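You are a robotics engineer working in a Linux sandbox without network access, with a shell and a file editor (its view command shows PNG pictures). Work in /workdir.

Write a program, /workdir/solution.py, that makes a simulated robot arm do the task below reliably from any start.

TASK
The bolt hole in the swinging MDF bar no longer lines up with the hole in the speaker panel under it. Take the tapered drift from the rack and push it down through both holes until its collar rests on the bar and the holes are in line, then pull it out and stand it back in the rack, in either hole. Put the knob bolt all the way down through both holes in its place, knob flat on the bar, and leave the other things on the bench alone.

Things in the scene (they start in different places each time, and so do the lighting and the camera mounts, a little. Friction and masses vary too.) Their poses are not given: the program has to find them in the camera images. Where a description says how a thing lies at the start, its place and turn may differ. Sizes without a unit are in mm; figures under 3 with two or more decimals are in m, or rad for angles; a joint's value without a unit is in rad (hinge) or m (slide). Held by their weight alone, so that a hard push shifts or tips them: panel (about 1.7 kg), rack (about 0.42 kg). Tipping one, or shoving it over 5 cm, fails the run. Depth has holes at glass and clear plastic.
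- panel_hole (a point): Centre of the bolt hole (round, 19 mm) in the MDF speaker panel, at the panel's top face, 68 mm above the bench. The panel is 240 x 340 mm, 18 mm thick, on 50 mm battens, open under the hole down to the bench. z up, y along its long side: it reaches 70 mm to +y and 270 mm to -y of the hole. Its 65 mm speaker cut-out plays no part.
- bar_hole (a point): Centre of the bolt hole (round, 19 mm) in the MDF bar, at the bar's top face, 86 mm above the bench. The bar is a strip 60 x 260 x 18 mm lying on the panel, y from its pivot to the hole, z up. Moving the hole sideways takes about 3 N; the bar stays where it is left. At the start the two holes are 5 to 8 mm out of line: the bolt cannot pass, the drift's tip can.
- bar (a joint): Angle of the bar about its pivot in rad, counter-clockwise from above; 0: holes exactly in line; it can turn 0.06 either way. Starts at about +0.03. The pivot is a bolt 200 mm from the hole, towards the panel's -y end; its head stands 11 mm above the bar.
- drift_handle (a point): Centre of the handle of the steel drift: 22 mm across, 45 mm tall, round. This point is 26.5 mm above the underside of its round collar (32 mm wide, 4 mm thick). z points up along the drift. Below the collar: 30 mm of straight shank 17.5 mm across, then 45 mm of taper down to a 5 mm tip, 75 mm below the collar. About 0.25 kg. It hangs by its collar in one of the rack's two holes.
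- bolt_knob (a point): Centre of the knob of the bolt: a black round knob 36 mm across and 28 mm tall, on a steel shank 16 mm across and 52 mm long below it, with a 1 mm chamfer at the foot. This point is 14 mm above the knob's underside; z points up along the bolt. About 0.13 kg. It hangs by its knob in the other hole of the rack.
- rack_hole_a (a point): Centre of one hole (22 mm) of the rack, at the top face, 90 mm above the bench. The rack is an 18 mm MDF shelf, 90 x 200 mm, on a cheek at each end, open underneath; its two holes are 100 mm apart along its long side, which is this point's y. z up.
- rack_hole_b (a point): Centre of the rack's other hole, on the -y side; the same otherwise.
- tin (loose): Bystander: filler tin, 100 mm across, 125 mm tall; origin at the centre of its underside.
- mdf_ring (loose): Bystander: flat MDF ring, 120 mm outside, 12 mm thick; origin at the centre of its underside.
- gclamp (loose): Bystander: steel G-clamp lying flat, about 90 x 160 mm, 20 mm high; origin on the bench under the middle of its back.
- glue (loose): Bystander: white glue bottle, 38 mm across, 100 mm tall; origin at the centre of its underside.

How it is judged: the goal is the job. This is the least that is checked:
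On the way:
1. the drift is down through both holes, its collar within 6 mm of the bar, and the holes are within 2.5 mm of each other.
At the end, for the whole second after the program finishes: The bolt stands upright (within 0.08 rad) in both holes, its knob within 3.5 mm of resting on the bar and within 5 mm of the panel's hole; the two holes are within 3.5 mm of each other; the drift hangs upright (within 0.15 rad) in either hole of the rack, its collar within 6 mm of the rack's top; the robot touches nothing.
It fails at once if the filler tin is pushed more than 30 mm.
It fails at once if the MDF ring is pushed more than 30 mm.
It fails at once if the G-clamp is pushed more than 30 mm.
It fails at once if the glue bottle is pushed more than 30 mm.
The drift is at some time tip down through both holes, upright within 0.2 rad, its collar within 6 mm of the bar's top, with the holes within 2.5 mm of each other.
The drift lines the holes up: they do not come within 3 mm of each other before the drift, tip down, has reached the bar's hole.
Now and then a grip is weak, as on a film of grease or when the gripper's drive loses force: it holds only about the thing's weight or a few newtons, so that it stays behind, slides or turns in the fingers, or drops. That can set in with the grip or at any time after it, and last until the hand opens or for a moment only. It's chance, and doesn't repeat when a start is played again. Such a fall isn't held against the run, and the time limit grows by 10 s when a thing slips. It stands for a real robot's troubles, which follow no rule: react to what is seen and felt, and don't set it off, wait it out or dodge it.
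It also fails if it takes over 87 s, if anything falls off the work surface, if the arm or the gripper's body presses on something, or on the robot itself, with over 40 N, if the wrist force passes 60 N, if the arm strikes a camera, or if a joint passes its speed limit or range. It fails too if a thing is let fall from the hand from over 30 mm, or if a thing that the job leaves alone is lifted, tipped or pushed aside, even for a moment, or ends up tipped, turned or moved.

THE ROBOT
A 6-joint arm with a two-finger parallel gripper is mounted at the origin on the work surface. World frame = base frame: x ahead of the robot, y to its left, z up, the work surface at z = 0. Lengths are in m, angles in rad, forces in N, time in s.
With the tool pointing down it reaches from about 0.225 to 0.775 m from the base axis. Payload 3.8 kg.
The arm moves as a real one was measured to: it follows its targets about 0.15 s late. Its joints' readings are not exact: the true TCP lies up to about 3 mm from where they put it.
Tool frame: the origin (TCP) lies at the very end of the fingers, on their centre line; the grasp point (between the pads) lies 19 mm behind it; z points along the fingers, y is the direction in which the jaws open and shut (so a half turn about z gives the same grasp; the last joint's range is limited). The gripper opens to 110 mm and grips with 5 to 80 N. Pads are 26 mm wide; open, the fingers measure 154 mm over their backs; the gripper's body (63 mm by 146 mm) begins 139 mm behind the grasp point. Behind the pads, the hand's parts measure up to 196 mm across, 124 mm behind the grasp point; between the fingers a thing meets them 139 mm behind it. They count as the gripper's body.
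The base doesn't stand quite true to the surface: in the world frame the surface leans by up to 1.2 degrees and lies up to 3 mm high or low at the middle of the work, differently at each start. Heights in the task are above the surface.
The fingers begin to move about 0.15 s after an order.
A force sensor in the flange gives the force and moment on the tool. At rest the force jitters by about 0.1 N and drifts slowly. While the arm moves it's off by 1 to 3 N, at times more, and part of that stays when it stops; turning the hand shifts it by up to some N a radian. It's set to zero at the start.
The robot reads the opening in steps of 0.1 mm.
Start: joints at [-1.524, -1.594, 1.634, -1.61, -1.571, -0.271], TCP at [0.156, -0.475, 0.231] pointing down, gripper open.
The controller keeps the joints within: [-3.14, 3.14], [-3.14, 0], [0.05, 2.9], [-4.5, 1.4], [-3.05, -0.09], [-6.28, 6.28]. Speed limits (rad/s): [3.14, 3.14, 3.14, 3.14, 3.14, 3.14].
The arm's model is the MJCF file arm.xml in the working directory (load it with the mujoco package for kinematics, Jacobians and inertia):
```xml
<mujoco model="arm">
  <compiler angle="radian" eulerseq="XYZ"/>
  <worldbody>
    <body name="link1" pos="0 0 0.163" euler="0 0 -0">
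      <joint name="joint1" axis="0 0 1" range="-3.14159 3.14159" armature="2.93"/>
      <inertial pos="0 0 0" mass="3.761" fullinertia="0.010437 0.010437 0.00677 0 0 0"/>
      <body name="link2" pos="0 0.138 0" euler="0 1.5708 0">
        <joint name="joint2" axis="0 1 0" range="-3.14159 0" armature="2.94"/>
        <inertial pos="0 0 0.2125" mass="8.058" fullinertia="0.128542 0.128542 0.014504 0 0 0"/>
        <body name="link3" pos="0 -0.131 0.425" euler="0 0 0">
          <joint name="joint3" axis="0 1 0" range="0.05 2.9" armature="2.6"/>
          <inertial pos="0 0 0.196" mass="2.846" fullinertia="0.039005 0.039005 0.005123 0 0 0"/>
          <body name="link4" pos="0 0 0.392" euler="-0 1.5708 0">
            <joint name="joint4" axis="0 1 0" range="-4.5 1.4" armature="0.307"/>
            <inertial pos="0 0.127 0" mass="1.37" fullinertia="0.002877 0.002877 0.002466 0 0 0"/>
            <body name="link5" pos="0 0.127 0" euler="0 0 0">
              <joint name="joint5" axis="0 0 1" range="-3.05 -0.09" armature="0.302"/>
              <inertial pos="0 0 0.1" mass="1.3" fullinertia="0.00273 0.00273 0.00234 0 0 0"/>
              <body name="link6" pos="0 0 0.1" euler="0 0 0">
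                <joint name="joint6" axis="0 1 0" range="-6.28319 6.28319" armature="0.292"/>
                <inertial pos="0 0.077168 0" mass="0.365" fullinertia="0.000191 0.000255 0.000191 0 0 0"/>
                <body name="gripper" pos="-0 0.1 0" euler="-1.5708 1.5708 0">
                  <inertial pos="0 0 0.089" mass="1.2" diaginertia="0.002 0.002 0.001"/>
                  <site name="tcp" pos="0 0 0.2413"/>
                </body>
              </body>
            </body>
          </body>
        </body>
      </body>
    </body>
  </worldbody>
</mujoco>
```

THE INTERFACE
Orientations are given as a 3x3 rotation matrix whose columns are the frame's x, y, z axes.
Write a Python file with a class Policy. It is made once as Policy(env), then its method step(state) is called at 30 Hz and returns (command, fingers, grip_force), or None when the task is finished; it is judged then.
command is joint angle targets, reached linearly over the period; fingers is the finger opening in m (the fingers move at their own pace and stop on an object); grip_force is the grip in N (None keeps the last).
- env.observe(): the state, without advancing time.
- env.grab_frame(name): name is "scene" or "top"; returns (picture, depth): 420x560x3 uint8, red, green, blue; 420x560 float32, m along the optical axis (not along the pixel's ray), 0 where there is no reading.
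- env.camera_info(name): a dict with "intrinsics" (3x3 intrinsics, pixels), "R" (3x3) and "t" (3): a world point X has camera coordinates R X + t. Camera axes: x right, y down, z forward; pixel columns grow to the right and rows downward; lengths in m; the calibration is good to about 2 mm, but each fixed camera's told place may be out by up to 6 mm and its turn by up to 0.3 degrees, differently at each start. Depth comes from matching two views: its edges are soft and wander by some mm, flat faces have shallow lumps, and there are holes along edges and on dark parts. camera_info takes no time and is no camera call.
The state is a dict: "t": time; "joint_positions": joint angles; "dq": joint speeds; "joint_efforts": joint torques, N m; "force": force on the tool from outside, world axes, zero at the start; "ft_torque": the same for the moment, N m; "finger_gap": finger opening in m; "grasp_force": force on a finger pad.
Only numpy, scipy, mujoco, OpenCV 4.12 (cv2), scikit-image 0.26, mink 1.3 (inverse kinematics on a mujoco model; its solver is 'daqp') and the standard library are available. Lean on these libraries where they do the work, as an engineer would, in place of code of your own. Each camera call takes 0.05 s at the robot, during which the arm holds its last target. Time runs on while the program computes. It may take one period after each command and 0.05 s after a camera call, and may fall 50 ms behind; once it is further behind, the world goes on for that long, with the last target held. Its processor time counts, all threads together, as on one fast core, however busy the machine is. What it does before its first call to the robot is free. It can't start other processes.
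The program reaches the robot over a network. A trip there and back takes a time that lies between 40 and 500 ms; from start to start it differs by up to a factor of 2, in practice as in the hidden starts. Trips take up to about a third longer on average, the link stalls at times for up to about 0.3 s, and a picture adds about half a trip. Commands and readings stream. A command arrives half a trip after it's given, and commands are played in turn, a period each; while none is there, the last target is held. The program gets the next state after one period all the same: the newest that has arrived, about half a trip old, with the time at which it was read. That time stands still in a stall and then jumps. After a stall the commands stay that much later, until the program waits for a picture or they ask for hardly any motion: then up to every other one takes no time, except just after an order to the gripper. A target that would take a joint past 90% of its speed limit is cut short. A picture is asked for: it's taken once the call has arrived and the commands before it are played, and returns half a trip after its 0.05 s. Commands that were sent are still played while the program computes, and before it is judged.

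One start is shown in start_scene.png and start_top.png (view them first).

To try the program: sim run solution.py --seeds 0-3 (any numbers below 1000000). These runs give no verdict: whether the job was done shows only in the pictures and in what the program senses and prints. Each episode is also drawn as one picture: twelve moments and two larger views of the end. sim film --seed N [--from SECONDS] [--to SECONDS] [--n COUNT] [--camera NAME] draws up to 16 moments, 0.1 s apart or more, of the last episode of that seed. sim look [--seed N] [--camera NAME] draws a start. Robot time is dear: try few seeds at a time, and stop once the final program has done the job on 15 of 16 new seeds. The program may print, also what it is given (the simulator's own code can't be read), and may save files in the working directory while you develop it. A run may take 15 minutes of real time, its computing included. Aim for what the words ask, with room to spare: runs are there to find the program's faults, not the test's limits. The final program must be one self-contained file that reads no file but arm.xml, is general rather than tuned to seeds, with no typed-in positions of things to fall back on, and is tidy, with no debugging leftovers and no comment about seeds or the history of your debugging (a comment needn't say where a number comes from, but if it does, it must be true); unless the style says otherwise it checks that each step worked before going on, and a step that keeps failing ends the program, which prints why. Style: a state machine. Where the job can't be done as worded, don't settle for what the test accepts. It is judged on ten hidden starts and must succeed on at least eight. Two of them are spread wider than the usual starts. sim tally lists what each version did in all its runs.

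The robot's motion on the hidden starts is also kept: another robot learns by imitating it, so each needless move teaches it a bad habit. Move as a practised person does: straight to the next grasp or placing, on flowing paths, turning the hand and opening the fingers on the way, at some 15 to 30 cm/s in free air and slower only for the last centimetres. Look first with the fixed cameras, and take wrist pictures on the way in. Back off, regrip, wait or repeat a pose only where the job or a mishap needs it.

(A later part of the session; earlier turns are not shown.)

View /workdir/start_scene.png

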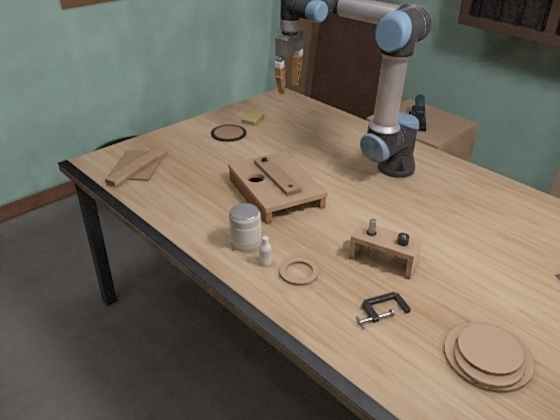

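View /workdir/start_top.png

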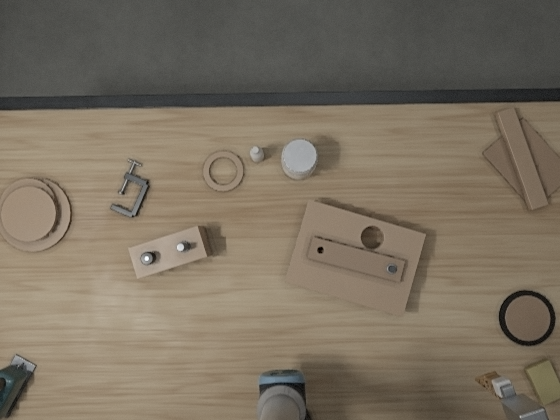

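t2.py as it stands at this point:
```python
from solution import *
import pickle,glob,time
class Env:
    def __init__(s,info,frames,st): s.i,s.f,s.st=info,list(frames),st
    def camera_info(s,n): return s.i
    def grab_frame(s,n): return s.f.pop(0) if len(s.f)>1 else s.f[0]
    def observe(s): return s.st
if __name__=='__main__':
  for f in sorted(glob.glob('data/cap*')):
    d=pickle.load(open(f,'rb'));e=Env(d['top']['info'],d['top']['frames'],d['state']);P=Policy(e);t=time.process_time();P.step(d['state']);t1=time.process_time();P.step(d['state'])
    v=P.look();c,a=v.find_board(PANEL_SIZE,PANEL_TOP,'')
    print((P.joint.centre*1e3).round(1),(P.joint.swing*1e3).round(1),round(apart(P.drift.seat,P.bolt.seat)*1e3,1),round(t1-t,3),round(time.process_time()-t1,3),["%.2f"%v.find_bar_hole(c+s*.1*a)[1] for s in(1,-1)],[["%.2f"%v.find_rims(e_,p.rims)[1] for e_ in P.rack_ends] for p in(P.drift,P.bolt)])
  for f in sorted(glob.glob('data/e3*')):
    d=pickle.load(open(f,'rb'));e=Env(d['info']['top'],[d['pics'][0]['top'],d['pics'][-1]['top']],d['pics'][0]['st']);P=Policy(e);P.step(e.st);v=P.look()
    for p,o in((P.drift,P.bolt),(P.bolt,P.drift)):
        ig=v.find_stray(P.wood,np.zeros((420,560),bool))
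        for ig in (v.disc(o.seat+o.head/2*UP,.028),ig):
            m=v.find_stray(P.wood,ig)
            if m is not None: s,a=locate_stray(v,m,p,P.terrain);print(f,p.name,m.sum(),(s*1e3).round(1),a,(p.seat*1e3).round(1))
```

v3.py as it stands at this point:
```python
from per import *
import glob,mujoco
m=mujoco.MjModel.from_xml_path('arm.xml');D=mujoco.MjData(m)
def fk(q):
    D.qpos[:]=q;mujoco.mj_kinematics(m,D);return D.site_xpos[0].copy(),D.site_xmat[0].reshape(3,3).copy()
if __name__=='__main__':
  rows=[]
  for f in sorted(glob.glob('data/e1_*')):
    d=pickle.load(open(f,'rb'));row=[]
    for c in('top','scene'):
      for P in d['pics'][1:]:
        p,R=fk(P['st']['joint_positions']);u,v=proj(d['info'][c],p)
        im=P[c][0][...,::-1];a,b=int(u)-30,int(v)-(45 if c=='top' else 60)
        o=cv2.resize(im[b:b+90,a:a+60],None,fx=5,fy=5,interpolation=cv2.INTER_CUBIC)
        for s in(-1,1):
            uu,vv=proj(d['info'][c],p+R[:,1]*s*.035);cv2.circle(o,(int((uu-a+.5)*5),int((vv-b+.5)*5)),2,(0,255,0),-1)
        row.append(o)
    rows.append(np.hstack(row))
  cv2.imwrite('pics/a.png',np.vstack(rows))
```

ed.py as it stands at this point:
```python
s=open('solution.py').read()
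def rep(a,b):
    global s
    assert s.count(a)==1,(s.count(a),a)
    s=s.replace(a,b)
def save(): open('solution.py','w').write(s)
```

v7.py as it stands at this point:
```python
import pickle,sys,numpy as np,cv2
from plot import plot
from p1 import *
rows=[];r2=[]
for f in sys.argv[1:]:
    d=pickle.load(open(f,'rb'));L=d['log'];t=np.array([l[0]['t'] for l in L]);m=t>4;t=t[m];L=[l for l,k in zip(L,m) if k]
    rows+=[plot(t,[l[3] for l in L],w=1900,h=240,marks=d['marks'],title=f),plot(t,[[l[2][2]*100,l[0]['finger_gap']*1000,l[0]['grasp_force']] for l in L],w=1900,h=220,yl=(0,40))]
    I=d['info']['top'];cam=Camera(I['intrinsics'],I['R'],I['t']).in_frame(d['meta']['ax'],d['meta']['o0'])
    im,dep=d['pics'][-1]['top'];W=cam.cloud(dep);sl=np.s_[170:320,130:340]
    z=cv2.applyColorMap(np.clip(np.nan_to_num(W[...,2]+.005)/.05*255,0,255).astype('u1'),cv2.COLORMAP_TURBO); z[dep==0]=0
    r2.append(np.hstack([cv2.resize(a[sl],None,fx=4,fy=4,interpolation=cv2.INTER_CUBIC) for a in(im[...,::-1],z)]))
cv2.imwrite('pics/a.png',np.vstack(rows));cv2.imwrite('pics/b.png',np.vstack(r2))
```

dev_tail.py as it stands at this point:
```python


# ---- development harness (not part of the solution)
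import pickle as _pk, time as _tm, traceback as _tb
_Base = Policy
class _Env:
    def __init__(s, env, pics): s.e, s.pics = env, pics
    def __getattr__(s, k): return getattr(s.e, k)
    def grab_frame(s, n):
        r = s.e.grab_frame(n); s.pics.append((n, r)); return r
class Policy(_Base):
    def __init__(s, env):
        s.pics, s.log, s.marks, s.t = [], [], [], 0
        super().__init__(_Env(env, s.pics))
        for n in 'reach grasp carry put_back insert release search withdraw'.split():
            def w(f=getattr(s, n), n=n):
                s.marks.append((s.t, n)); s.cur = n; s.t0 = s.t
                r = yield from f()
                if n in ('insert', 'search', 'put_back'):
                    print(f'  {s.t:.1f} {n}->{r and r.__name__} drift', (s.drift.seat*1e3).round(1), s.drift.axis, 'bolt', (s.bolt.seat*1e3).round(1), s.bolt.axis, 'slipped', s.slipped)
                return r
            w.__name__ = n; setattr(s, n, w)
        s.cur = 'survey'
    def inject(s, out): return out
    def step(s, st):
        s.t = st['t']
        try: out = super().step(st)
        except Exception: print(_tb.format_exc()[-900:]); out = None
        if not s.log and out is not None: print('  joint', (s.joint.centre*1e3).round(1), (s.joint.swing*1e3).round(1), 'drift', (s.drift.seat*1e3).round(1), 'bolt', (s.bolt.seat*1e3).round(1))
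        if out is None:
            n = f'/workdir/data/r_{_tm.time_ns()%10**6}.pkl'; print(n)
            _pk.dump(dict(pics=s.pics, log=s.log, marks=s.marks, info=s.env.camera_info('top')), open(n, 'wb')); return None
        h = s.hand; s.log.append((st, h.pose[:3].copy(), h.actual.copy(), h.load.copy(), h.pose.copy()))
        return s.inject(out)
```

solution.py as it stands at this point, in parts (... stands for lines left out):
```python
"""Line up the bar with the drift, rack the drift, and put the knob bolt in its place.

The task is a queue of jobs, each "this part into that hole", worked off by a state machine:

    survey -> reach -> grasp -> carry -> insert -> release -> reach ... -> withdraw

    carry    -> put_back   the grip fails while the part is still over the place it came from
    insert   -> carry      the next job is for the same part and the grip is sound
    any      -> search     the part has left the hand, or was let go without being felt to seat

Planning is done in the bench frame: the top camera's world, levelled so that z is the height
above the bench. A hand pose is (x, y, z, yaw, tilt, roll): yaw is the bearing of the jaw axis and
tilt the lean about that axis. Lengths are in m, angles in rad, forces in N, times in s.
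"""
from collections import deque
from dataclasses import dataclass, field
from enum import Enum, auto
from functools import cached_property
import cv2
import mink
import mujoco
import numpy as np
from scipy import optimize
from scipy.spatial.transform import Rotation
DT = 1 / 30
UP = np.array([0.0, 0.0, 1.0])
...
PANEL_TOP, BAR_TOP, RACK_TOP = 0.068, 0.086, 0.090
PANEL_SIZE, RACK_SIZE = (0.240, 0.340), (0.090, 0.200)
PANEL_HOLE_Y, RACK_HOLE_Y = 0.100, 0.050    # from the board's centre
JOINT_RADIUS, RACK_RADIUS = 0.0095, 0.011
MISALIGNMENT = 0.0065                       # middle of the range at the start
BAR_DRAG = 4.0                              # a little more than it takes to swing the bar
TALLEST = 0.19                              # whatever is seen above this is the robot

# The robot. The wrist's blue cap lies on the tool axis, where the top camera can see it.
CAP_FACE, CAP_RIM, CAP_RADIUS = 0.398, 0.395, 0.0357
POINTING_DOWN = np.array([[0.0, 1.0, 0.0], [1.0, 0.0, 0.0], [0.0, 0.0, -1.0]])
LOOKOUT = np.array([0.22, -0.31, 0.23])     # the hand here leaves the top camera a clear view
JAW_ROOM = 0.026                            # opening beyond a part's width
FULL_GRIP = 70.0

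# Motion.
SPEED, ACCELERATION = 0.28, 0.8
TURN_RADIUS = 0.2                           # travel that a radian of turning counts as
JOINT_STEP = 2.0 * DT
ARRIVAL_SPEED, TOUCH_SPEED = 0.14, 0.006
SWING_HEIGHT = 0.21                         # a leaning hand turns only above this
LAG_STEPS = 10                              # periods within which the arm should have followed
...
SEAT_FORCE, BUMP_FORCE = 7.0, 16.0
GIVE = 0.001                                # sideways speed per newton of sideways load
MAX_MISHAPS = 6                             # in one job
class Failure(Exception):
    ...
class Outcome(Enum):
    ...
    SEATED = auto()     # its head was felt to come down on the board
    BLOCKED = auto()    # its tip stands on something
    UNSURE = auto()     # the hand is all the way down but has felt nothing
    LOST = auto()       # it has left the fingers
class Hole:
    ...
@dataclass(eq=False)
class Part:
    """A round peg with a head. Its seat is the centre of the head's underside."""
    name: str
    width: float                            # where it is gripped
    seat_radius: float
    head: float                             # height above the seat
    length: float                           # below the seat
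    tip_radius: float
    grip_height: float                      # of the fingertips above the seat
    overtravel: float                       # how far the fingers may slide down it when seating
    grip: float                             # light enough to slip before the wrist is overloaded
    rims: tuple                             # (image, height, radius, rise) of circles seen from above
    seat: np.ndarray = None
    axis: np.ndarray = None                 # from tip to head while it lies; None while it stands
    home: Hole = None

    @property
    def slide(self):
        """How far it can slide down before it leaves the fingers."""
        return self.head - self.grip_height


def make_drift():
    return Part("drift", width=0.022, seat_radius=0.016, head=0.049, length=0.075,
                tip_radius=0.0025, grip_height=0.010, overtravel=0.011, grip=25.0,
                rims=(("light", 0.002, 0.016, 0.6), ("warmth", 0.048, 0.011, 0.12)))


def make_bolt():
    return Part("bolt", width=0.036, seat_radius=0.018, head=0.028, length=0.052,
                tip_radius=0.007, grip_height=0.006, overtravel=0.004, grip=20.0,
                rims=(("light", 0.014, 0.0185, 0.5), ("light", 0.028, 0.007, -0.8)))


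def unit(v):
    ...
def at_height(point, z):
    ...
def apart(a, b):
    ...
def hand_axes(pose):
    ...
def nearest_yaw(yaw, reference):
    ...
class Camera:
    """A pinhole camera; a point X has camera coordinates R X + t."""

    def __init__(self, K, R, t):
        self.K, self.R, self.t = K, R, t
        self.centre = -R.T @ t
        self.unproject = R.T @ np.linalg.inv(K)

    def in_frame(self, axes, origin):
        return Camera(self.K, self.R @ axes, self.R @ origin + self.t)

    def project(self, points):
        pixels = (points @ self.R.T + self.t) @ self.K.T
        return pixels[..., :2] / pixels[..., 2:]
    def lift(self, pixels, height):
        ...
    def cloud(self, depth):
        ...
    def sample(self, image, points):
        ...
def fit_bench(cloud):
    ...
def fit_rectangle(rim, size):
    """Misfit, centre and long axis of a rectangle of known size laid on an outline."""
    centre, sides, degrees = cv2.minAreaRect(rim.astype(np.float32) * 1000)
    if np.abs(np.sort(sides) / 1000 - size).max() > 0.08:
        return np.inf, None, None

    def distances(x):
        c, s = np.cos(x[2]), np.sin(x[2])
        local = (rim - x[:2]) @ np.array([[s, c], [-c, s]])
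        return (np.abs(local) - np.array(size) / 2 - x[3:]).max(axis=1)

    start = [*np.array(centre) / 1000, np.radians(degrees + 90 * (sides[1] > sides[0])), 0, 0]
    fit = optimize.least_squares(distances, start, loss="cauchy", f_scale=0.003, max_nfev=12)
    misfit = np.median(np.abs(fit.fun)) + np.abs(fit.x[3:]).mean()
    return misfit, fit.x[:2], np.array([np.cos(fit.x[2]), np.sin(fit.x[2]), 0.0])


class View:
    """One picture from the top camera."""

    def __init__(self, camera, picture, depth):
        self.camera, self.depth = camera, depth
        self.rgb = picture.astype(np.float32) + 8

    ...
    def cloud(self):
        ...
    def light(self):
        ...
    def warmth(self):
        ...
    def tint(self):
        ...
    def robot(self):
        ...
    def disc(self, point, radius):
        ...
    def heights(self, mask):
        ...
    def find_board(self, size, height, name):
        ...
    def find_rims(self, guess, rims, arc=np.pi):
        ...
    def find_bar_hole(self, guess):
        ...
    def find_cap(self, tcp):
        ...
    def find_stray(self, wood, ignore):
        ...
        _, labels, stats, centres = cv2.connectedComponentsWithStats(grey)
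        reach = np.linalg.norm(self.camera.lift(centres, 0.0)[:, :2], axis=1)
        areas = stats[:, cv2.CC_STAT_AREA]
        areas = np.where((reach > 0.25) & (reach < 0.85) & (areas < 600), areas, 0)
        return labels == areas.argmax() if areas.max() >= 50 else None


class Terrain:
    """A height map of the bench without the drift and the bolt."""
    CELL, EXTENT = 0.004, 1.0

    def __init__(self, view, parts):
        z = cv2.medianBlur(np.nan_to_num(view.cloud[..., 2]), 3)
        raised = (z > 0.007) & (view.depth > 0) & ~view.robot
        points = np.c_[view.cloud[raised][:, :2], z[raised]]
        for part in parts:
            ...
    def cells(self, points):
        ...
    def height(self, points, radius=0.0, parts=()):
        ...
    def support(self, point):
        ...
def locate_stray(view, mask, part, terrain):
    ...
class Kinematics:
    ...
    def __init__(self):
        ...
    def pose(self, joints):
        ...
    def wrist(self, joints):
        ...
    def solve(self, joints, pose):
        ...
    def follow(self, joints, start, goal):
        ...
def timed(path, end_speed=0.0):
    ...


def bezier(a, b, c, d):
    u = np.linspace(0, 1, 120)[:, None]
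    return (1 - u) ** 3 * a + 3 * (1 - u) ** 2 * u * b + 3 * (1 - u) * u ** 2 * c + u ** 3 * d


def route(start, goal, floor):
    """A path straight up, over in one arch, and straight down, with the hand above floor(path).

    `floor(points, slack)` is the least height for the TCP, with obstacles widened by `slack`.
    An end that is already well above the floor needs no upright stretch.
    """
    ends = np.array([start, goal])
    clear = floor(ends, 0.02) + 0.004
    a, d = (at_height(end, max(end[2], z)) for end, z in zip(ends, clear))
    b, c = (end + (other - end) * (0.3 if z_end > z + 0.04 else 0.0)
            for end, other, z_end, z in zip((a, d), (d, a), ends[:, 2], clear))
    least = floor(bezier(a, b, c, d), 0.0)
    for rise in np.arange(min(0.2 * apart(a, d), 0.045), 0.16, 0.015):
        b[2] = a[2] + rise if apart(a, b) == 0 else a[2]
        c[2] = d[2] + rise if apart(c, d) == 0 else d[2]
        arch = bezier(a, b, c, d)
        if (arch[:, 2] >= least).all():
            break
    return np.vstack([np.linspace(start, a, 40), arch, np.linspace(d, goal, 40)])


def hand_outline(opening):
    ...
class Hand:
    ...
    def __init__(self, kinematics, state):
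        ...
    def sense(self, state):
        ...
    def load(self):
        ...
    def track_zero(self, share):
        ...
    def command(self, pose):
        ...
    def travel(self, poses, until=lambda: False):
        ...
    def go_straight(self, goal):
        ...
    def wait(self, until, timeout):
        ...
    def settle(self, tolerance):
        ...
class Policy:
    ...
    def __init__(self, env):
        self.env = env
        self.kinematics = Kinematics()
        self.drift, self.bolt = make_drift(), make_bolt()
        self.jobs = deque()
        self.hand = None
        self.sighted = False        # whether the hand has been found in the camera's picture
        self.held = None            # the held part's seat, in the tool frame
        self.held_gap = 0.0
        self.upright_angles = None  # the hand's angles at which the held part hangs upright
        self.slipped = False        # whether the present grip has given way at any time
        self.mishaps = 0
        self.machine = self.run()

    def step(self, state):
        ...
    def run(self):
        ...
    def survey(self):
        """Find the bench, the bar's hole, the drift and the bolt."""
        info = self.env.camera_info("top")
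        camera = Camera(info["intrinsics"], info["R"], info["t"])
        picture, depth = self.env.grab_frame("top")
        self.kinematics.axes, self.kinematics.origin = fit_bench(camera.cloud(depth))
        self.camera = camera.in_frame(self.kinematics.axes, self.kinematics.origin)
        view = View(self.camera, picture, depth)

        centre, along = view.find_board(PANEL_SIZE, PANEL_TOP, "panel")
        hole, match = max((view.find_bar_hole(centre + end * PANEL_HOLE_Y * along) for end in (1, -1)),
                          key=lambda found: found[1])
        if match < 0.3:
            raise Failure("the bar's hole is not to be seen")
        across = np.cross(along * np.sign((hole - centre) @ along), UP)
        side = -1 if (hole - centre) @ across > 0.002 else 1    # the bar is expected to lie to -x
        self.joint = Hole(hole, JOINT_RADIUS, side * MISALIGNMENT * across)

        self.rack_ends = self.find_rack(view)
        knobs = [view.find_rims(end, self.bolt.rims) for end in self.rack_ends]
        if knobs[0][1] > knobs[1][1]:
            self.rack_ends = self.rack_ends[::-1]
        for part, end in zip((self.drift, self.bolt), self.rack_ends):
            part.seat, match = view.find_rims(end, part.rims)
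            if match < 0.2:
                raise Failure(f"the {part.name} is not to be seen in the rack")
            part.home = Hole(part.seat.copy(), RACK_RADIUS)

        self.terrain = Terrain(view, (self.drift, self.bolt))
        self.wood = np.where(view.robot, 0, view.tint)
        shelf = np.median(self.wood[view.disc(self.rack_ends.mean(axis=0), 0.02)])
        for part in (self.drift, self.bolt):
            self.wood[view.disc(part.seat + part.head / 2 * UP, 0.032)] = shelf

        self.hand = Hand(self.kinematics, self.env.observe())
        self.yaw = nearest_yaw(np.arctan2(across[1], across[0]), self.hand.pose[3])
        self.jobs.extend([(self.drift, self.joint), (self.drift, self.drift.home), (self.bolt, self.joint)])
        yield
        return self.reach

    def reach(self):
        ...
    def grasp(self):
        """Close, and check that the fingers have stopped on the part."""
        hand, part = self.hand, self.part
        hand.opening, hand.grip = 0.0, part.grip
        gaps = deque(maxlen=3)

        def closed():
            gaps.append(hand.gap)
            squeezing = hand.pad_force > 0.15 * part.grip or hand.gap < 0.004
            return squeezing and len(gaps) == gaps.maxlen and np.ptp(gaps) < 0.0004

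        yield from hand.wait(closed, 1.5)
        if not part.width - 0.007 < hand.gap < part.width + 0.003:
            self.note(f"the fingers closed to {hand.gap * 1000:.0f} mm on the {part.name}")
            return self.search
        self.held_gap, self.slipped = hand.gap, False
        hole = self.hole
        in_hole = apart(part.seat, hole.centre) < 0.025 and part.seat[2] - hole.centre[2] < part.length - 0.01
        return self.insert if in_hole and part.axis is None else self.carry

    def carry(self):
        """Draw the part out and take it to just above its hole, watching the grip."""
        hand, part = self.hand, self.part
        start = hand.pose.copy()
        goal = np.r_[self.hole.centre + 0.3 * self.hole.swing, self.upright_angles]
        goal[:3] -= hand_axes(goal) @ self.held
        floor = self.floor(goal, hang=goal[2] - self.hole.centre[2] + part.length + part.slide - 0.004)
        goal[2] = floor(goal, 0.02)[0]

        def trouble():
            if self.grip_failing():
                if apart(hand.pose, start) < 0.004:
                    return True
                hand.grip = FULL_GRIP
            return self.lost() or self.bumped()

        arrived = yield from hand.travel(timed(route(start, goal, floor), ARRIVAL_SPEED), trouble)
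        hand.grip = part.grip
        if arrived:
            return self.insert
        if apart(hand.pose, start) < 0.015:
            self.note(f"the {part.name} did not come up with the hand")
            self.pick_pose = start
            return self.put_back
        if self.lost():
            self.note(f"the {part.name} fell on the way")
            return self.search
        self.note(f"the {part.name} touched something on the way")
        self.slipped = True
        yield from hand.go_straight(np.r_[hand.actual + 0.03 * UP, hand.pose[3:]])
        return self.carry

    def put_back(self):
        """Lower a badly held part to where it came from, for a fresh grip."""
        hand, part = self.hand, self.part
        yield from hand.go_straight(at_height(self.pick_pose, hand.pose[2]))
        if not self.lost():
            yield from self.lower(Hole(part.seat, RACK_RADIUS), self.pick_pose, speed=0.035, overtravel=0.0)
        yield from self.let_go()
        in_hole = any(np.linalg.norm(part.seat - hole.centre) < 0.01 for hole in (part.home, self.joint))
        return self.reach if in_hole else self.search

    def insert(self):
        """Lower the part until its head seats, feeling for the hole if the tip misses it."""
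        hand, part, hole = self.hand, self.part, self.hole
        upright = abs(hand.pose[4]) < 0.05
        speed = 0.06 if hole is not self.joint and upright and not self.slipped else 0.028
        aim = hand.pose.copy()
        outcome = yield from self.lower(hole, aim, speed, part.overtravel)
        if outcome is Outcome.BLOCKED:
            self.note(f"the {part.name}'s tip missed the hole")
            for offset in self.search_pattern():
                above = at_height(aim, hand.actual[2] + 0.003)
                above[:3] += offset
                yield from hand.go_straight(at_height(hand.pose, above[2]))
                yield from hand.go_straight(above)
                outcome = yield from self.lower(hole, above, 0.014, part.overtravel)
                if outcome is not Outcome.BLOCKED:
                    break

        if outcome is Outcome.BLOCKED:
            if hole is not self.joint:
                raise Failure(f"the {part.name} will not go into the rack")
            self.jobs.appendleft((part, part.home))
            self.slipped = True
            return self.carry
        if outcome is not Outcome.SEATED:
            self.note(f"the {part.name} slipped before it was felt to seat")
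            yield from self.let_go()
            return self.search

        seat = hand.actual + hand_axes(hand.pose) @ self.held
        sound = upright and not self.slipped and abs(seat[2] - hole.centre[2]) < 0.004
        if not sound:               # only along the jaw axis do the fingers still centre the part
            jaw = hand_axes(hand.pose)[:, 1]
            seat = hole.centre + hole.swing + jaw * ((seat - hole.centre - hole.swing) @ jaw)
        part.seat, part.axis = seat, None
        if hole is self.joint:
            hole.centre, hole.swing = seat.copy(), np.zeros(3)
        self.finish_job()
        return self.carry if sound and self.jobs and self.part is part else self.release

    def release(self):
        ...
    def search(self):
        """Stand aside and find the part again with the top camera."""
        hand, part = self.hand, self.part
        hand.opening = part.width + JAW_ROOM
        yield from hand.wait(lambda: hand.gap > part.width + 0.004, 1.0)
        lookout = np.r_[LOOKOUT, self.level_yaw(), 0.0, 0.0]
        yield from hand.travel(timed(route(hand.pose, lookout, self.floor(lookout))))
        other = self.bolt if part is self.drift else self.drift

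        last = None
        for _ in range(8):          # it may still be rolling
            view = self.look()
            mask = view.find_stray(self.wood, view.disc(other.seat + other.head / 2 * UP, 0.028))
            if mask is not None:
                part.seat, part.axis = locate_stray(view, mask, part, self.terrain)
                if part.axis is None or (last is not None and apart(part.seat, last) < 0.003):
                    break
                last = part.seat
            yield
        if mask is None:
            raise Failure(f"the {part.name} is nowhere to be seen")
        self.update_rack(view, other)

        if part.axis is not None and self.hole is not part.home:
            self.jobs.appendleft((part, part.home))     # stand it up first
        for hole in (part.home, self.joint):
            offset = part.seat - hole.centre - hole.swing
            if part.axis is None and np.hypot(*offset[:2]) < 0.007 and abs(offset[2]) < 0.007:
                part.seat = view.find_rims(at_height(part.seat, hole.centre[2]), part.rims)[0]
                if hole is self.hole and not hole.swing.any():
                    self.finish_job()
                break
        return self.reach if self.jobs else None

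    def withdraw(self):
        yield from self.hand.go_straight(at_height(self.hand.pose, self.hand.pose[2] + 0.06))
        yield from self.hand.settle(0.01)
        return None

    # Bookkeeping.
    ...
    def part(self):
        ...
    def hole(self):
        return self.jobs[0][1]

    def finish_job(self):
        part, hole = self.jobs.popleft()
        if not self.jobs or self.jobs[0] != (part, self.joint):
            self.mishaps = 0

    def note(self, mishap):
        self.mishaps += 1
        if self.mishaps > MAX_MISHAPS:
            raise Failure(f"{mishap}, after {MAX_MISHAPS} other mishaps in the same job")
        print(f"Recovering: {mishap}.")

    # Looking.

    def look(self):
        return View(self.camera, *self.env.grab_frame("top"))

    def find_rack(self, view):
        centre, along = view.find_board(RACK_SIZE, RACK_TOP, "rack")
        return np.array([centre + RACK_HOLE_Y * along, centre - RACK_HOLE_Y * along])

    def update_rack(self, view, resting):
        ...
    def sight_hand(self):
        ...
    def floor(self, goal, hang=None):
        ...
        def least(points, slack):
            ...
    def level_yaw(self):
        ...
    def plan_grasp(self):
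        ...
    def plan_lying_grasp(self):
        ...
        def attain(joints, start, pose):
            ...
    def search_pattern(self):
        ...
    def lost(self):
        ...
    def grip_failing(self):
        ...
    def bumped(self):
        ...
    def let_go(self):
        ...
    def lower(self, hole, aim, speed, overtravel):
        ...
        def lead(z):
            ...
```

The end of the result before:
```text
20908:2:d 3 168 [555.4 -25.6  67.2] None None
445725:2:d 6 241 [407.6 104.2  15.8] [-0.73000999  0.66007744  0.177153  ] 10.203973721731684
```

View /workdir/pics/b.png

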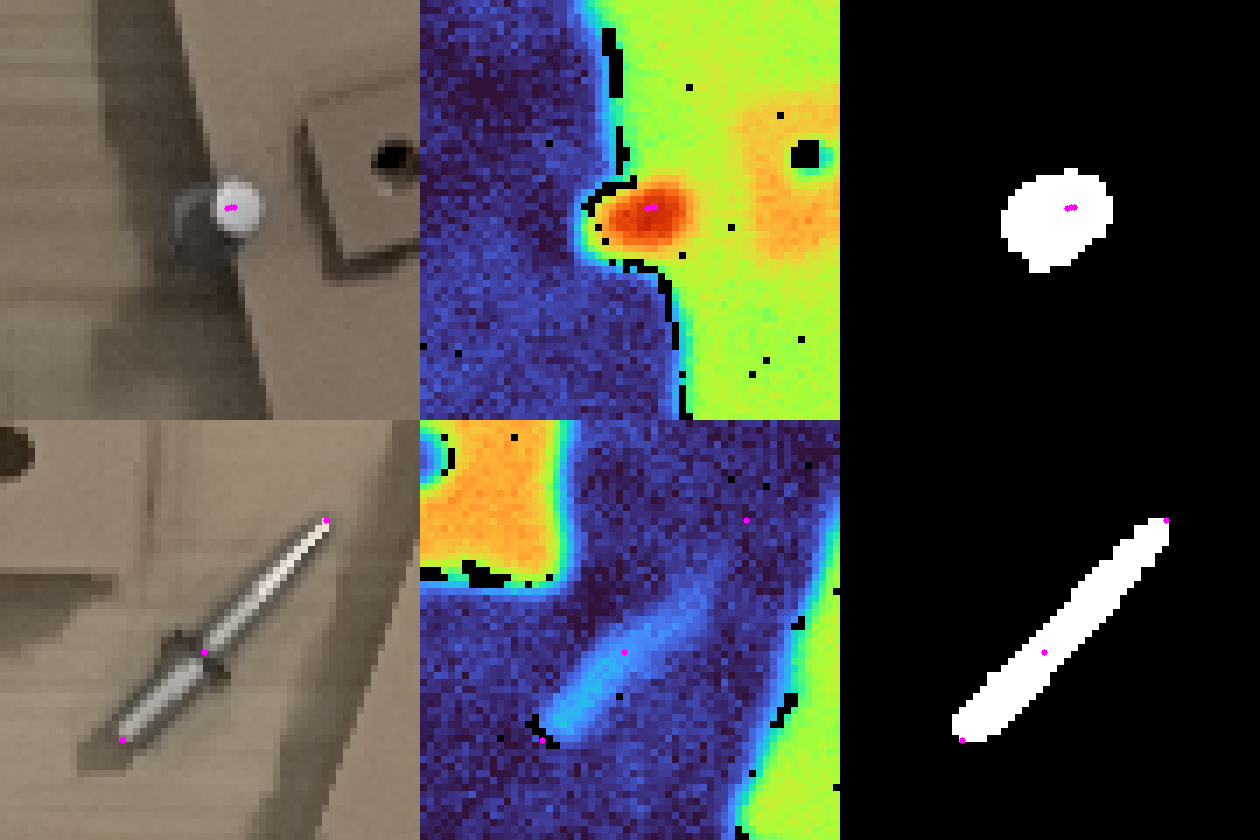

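```bash
cd /workdir; cat > t5.py <<'E'
from t2 import *
from v3 import fk
rows=[]
for f in sorted(glob.glob('data/e2_*')):
    d=pickle.load(open(f,'rb'));I=d['info']['scene'];cam=Camera(I['intrinsics'],I['R'],I['t']);v0=View(cam,*d['pics'][0]['scene']);row=[]
    for P in d['pics']:
        if not P['n'].startswith('over'): continue
        v=View(cam,*P['scene']);p,R=fk(P['st']['joint_positions']);u,w=cam.project(p).astype(int);sl=np.s_[w-10:w+36,u-14:u+14]
        g=lambda a:np.clip(np.nan_to_num(a)*255,0,255).astype('u1')[...,None].repeat(3,2)
        dz=(p@cam.R[2]+cam.t[2]-np.where(v.depth>0,v.depth,9))
        row+=[cv2.resize(a[sl],None,fx=8,fy=8,interpolation=0) for a in(P['scene'][0][...,::-1],g(v.tint/(v0.tint+1e-6)*.7),g(np.exp(v.light-v0.light)*.7),g(dz/.15+.8))]
    rows.append(np.hstack(row))
cv2.imwrite('pics/b.png',np.vstack(rows))
E
python t5.py
```

View /workdir/pics/b.png

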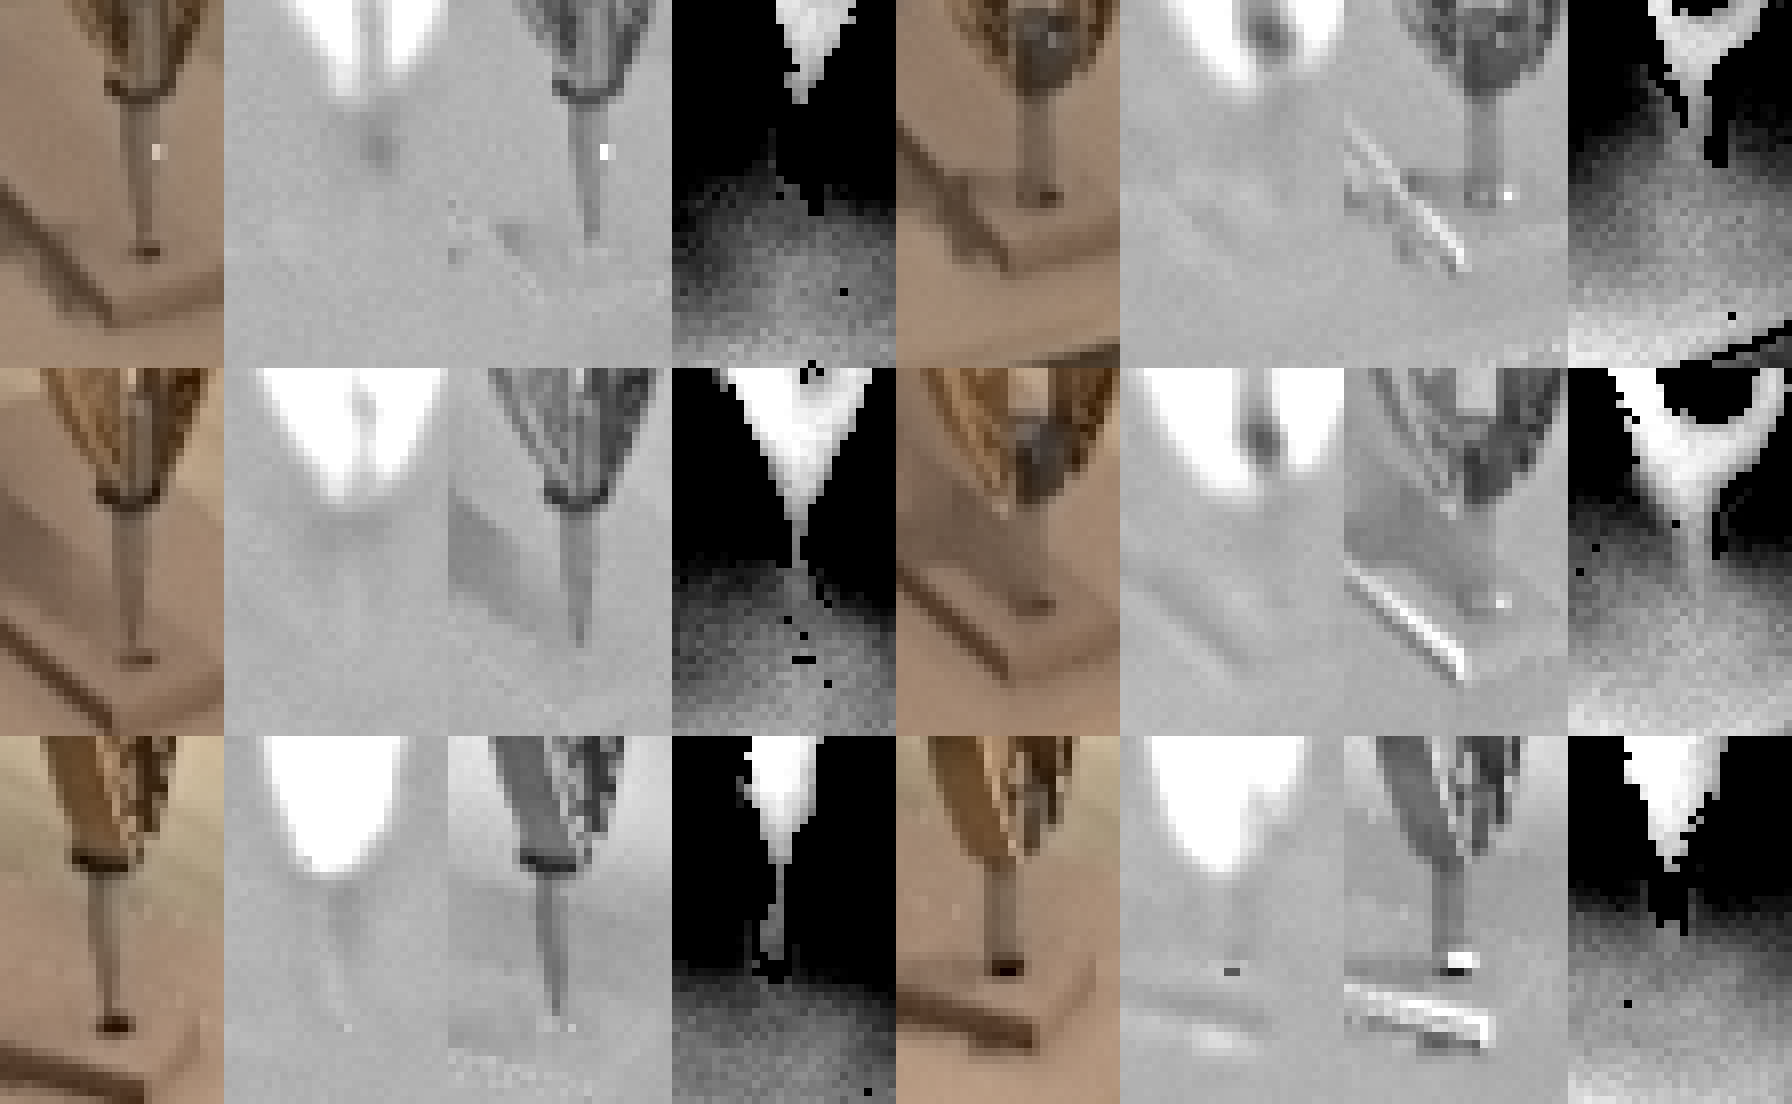

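```bash
cd /workdir; python - <<'E'
from ed import *
rep('''    insert   -> carry      the next job is for the same part and the grip is sound
''','''    carry    -> inspect    the part may sit crooked in the fingers
    insert   -> carry      the next job is for the same part and the grip is sound
''')
rep('''    """One picture from the top camera."""''','''    """One picture, with its camera in the bench frame."""''')
rep('''

class Terrain:''','''
    def find_lean(self, before, pivot, towards, span):
        """The angle at which a shank hangs from `pivot`, seen from the side; None if it isn't seen.

        The shank is a band darker than in the view `before`, at distances `span` from the pivot.
        It can only lean in the horizontal direction `towards`. The band may lie to one side of
        where it is expected, as this camera's place is not known exactly.
        """
        darkness = before.light - self.light
        across = unit(np.cross(pivot - self.camera.centre, UP))
        leans, shifts = (grid.reshape(-1, 1, 1) for grid in np.meshgrid(
            np.linspace(-0.75, 0.75, 76), np.linspace(-0.016, 0.016, 23)))
        down = np.sin(leans) * towards - np.cos(leans) * UP
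        lines = pivot + shifts * across + np.linspace(*span, 12)[:, None] * down
        left, *band, right = (self.camera.sample(darkness, lines + offset * across).mean(axis=1)
                              for offset in (-0.012, -0.005, 0.0, 0.005, 0.012))
        contrast = np.mean(band, axis=0) - np.maximum(left, right)
        if contrast.max() < 0.05:
            return None
        return leans[contrast > 0.9 * contrast.max()].mean()


class Terrain:''')
rep('''def route(start, goal, floor):''','''def route(start, goal, floor):''')
rep('''    least = floor(bezier(a, b, c, d), 0.0)
''','''    plan = bezier(a, b, c, d)[:, :2]
    nearest = plan[np.linalg.norm(plan, axis=1).argmin()]
    bow = np.zeros((len(plan), 6))
    bow[:, :2] = np.outer(np.hanning(len(plan)), unit(nearest) * max(INNER_REACH - np.linalg.norm(nearest), 0))
    least = floor(plan + bow[:, :2], 0.0)
''')
rep("        arch = bezier(a, b, c, d)\n","        arch = bezier(a, b, c, d) + bow\n")
rep("JAW_ROOM = 0.026 ","INNER_REACH = 0.28                          # paths bow outward rather than pass nearer the base\nJAW_ROOM = 0.026 ")
rep('''        self.slipped = False        # whether the present grip has given way at any time
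''','''        self.pick_pose = None       # where the hand last held the part at rest
        self.slipped = False        # whether the present grip has given way at any time
        self.crooked = False        # whether the part's lean in the fingers is in doubt
''')
rep('''        info = self.env.camera_info("top")
        camera = Camera(info["intrinsics"], info["R"], info["t"])
        picture, depth = self.env.grab_frame("top")
        self.kinematics.axes, self.kinematics.origin = fit_bench(camera.cloud(depth))
        self.camera = camera.in_frame(self.kinematics.axes, self.kinematics.origin)
        view = View(self.camera, picture, depth)
''','''        told = {name: Camera.from_info(self.env.camera_info(name)) for name in ("top", "scene")}
        picture, depth = self.env.grab_frame("top")
        bench = self.kinematics.axes, self.kinematics.origin = fit_bench(told["top"].cloud(depth))
        self.cameras = {name: camera.in_frame(*bench) for name, camera in told.items()}
        self.side_view = self.look("scene")
        view = View(self.cameras["top"], picture, depth)
''')
rep('''    def in_frame(self''','''    @classmethod
    def from_info(cls, info):
        return cls(info["intrinsics"], info["R"], info["t"])

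    def in_frame(self''')
rep('''    def look(self):
        return View(self.camera, *self.env.grab_frame("top"))
''','''    def look(self, camera="top"):
        return View(self.cameras[camera], *self.env.grab_frame(camera))
''')
rep('''        self.held_gap, self.slipped = hand.gap, False
        hole = self.hole
        in_hole = apart(part.seat, hole.centre) < 0.025 and part.seat[2] - hole.centre[2] < part.length - 0.01
        return self.insert if in_hole and part.axis is None else self.carry
''','''        self.pick_pose, self.held_gap, self.slipped = hand.pose.copy(), hand.gap, False
        return self.insert if part.sticks_in(self.hole) else self.carry
''')
rep('''        return self.head - self.grip_height

''','''        return self.head - self.grip_height

    def sticks_in(self, hole):
        """Whether it stands in the hole, however deep."""
        depth = hole.centre[2] + self.length - self.seat[2]
        return self.axis is None and apart(self.seat, hole.centre) < 0.022 and depth > 0.012

    def rests_in(self, hole):
        """Whether it stands in the hole with its head down."""
        return self.axis is None and np.linalg.norm(self.seat - hole.centre - hole.swing) < 0.008

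''')
a=s.index('        start = hand.pose.copy()\n');b=s.index('    def put_back(self)')
old=s[a:b]
rep(old,'''        if self.crooked and abs(self.upright_angles[1]) < 0.01:    # turn its lean towards the camera
            sight = self.cameras["scene"].centre - self.hole.centre
            self.upright_angles[0] = nearest_yaw(np.arctan2(sight[1], sight[0]), hand.pose[3])
        goal = np.r_[self.hole.centre + 0.3 * self.hole.swing, self.upright_angles]
        goal[:3] -= hand_axes(goal) @ self.held
        floor = self.floor(goal, hang=goal[2] - self.hole.centre[2] + part.length + part.slide - 0.004)
        goal[2] = floor(goal, 0.02)[0]

        def trouble():
            if self.grip_failing():
                if apart(hand.pose, self.pick_pose) < 0.004:
                    return True
                hand.grip = FULL_GRIP
            still_seated = hand.actual[2] < self.pick_pose[2] + 0.003 and hand.load[2] > 0
            return self.lost() or (self.bumped() and not still_seated)

        path = timed(route(hand.pose, goal, floor), 0.0 if self.crooked else ARRIVAL_SPEED)
        arrived = yield from hand.travel(path, trouble)
        hand.grip = part.grip
        if arrived:
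            return self.inspect if self.crooked else self.insert
        if apart(hand.pose, self.pick_pose) < 0.015:
            self.note(f"the {part.name} did not come up with the hand")
            return self.put_back
        if self.lost():
            self.note(f"the {part.name} fell on the way")
            return self.search
        self.note(f"the {part.name} touched something on the way")
        yield from hand.go_straight(np.r_[hand.actual + 0.03 * UP, hand.pose[3:]])
        self.doubt_grip()
        return self.carry

    def inspect(self):
        """See from the side how the part hangs, and lean the hand so that it hangs upright."""
        hand, part = self.hand, self.part
        yield from hand.settle(0.002)
        self.crooked = False
        axes = hand_axes(hand.pose)
        above_seat = part.head if part.axis is None else part.head / 2     # the best known point
        pivot = hand.pose[:3] + axes @ self.held + above_seat * UP
        towards = np.cross(UP, axes[:, 1])
        if abs(np.cross(unit(self.cameras["scene"].centre - pivot), towards)[2]) < 0.4:
            return self.insert                                              # the lean is seen end on
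        span = above_seat + np.array([0.014, part.length - 0.008])
        lean = self.look("scene").find_lean(self.side_view, pivot, towards, span)
        if lean is None or abs(lean) < 0.05:
            return self.insert
        seat = pivot + above_seat * (np.sin(lean) * towards - np.cos(lean) * UP)
        self.held = (seat - hand.pose[:3]) @ axes
        self.upright_angles[1] -= lean
        goal = np.r_[self.hole.centre, self.upright_angles]
        goal[:3] -= hand_axes(goal) @ self.held
        yield from hand.go_straight(at_height(goal, hand.pose[2] + 0.01))
        return self.insert

''')
rep('''        if not self.lost():
            yield from self.lower(Hole(part.seat, RACK_RADIUS), self.pick_pose, speed=0.035, overtravel=0.0)
        yield from self.let_go()
        in_hole = any(np.linalg.norm(part.seat - hole.centre) < 0.01 for hole in (part.home, self.joint))
        return self.reach if in_hole else self.search
''','''        outcome = yield from self.lower(Hole(part.seat, RACK_RADIUS), self.pick_pose, 0.04, overtravel=0.0)
        yield from self.let_go()
        in_place = outcome is not Outcome.BLOCKED and (part.rests_in(part.home) or part.rests_in(self.joint))
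        return self.reach if in_place else self.search
''')
rep("self.lower(hole, above, 0.014, part.overtravel)","self.lower(hole, above, 0.02, part.overtravel)")
rep('''            if hole is not self.joint:
                raise Failure(f"the {part.name} will not go into the rack")
            self.jobs.appendleft((part, part.home))
            self.slipped = True
            return self.carry
''','''            self.doubt_grip()
            return self.carry
''')
rep('''        sound = upright and not self.slipped and abs(seat[2] - hole.centre[2]) < 0.004
''','''        sound = (not self.slipped and abs(seat[2] - hole.centre[2]) < 0.004
                 and np.abs(hand.pose[3:] - [self.level_yaw(), 0, 0]).max() < 0.01)
''')
rep('''        part.seat, part.axis = seat, None
''','''        part.seat, part.axis, self.pick_pose = seat, None, np.r_[hand.actual, hand.pose[3:]]
''')
a=s.index('        if part.axis is not None and self.hole is not part.home:');b=s.index('    def withdraw(self)')
import ed; s=ed.s
a=s.index('        if part.axis is not None and self.hole is not part.home:');b=s.index('    def withdraw(self)')
rep(s[a:b],'''        self.crooked = False
        hole = next((hole for hole in (part.home, self.joint) if part.rests_in(hole)), None)
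        if hole is not None:
            part.seat = view.find_rims(at_height(part.seat, hole.centre[2]), part.rims)[0]
            if hole is self.hole and not hole.swing.any():
                self.finish_job()
        elif not part.sticks_in(self.hole):
            self.doubt_grip()
        return self.reach if self.jobs else None

''')
rep('''    def note(self, mishap):''','''    def doubt_grip(self):
        """Take the part by way of the rack, whose wider hole stands it up for a fresh grip."""
        self.slipped = self.crooked = True
        if self.hole is not self.part.home:
            self.jobs.appendleft((self.part, self.part.home))

    def note(self, mishap):''')
save()
E
sed -i 's/P.camera\b/P.cameras["top"]/' t4.py
sed -i "s/'reach grasp carry put_back/'reach grasp carry inspect put_back/; s/if n in ('insert', 'search', 'put_back'):/if n == 'inspect': print('  inspect', s.upright_angles, s.held)\n                if n in ('insert', 'search', 'put_back'):/" dev_tail.py
cat > t6.py <<'E'
from t2 import *
from v3 import fk
for f in sorted(glob.glob('data/e2_*')):
    d=pickle.load(open(f,'rb'));cam=Camera.from_info(d['info']['scene']);v0=View(cam,*d['pics'][0]['scene'])
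    for P in d['pics']:
        if not P['n'].startswith('over'): continue
        part=make_drift() if P['n']=='over' else make_bolt()
        v=View(cam,*P['scene']);p,R=fk(P['st']['joint_positions']);piv=p+UP*(part.head-part.grip_height);t=time.process_time()
        print(part.name,v.find_lean(v0,piv,unit(np.cross(cam.centre-piv,UP)),part.head+np.array([.014,part.length-.008])),time.process_time()-t)
E
python t6.py
```

```text
drift -0.11789473684210525 0.05377418799999978
bolt 0.025000000000000015 0.009351746000000105
drift -0.0052941176470587955 0.011551018000000024
bolt -0.42999999999999994 0.009457913999999956
drift 0.0351851851851852 0.01187324500000031
bolt -0.013999999999999988 0.010004002000000067
```

```bash
cd /workdir; python - <<'E'
from ed import *
a=s.index('    def find_lean(');b=s.index('class Terrain:')
rep(s[a:b],'''    def find_lean(self, before, part, pivot, above_seat, towards):
        """The angle at which a part hangs from a point of its axis; 0 unless it clearly leans.

        Its shank is darker than what the view `before` shows there. It can only lean in the
        horizontal direction `towards`, but may be seen to one side of where it is expected, as
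        this camera's place is not known exactly.
        """
        darkness = np.maximum(before.light - self.light, -0.1)      # a glint is not an edge
        across = unit(np.cross(pivot - self.camera.centre, UP))
        depths = np.linspace(0.010, part.length - 0.004, 20)[:, None]
        radii = np.interp(depths, *part.profile)
        leans = np.linspace(-0.75, 0.75, 76)
        down = np.outer(np.sin(leans), towards) - np.outer(np.cos(leans), UP)
        scores = np.full(len(leans), -np.inf)
        for shift in np.linspace(-0.016, 0.016, 27):
            axis = pivot + shift * across + (above_seat + depths) * down[:, None]
            left, right = (np.tanh((self.camera.sample(darkness, axis + side * 0.55 * radii)
                                    - self.camera.sample(darkness, axis + side * (radii + 0.003))) / 0.15)
                           for side in (-across, across))
            scores = np.maximum(scores, (np.minimum(left, right) + (left + right) / 2).mean(axis=1) / 2)
        clear = scores.max() > max(0.35, scores[np.abs(leans) < 0.04].max() + 0.06)
        return leans[scores > 0.93 * scores.max()].mean() if clear else 0.0


''')
rep('''    length: float                           # below the seat
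    tip_radius: float
''','''    profile: tuple                          # the shank's (depths below the seat, radii there)
''')
rep('''    @property
    def slide(self):''','''    @property
    def length(self):
        return self.profile[0][-1]

    @property
    def tip_radius(self):
        return self.profile[1][-1]

    @property
    def slide(self):''')
rep('''head=0.049, length=0.075,
                tip_radius=0.0025, grip_height''','''head=0.049,
                profile=((0.030, 0.075), (0.00875, 0.0025)),
                grip_height''')
rep('''head=0.028, length=0.052,
                tip_radius=0.007, grip_height''','''head=0.028,
                profile=((0.051, 0.052), (0.008, 0.007)),
                grip_height''')
rep('''        span = above_seat + np.array([0.014, part.length - 0.008])
        lean = self.look("scene").find_lean(self.side_view, pivot, towards, span)
        if lean is None or abs(lean) < 0.05:
''','''        lean = self.look("scene").find_lean(self.side_view, part, pivot, above_seat, towards)
        if lean == 0:
''')
save()
E
sed -i 's/v.find_lean(v0,piv,unit(np.cross(cam.centre-piv,UP)),part.head+np.array(\[.014,part.length-.008\]))/v.find_lean(v0,part,piv,part.head,unit(np.cross(cam.centre-piv,UP)))/; s/^from t2 import \*/from t2 import *\nfrom soldbg import */' t6.py
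sed 's/^        clear = scores.max()/        print("   ",leans[scores>.93*scores.max()].mean().round(3),scores.max().round(2),scores[np.abs(leans) < 0.04].max().round(2))\n&/' solution.py > soldbg.py; python t6.py
```

```text
    -0.06 0.84 0.82
drift 0.0 0.17511179599999993
    0.03 0.9 0.9
bolt 0.0 0.03819750300000013
    -0.01 0.83 0.83
drift 0.0 0.01517326100000016
    0.06 0.42 0.41
bolt 0.0 0.013867287000000061
    -0.05 0.9 0.88
drift 0.0 0.013847646999999963
    -0.07 0.94 0.93
bolt 0.0 0.013912813999999774
```

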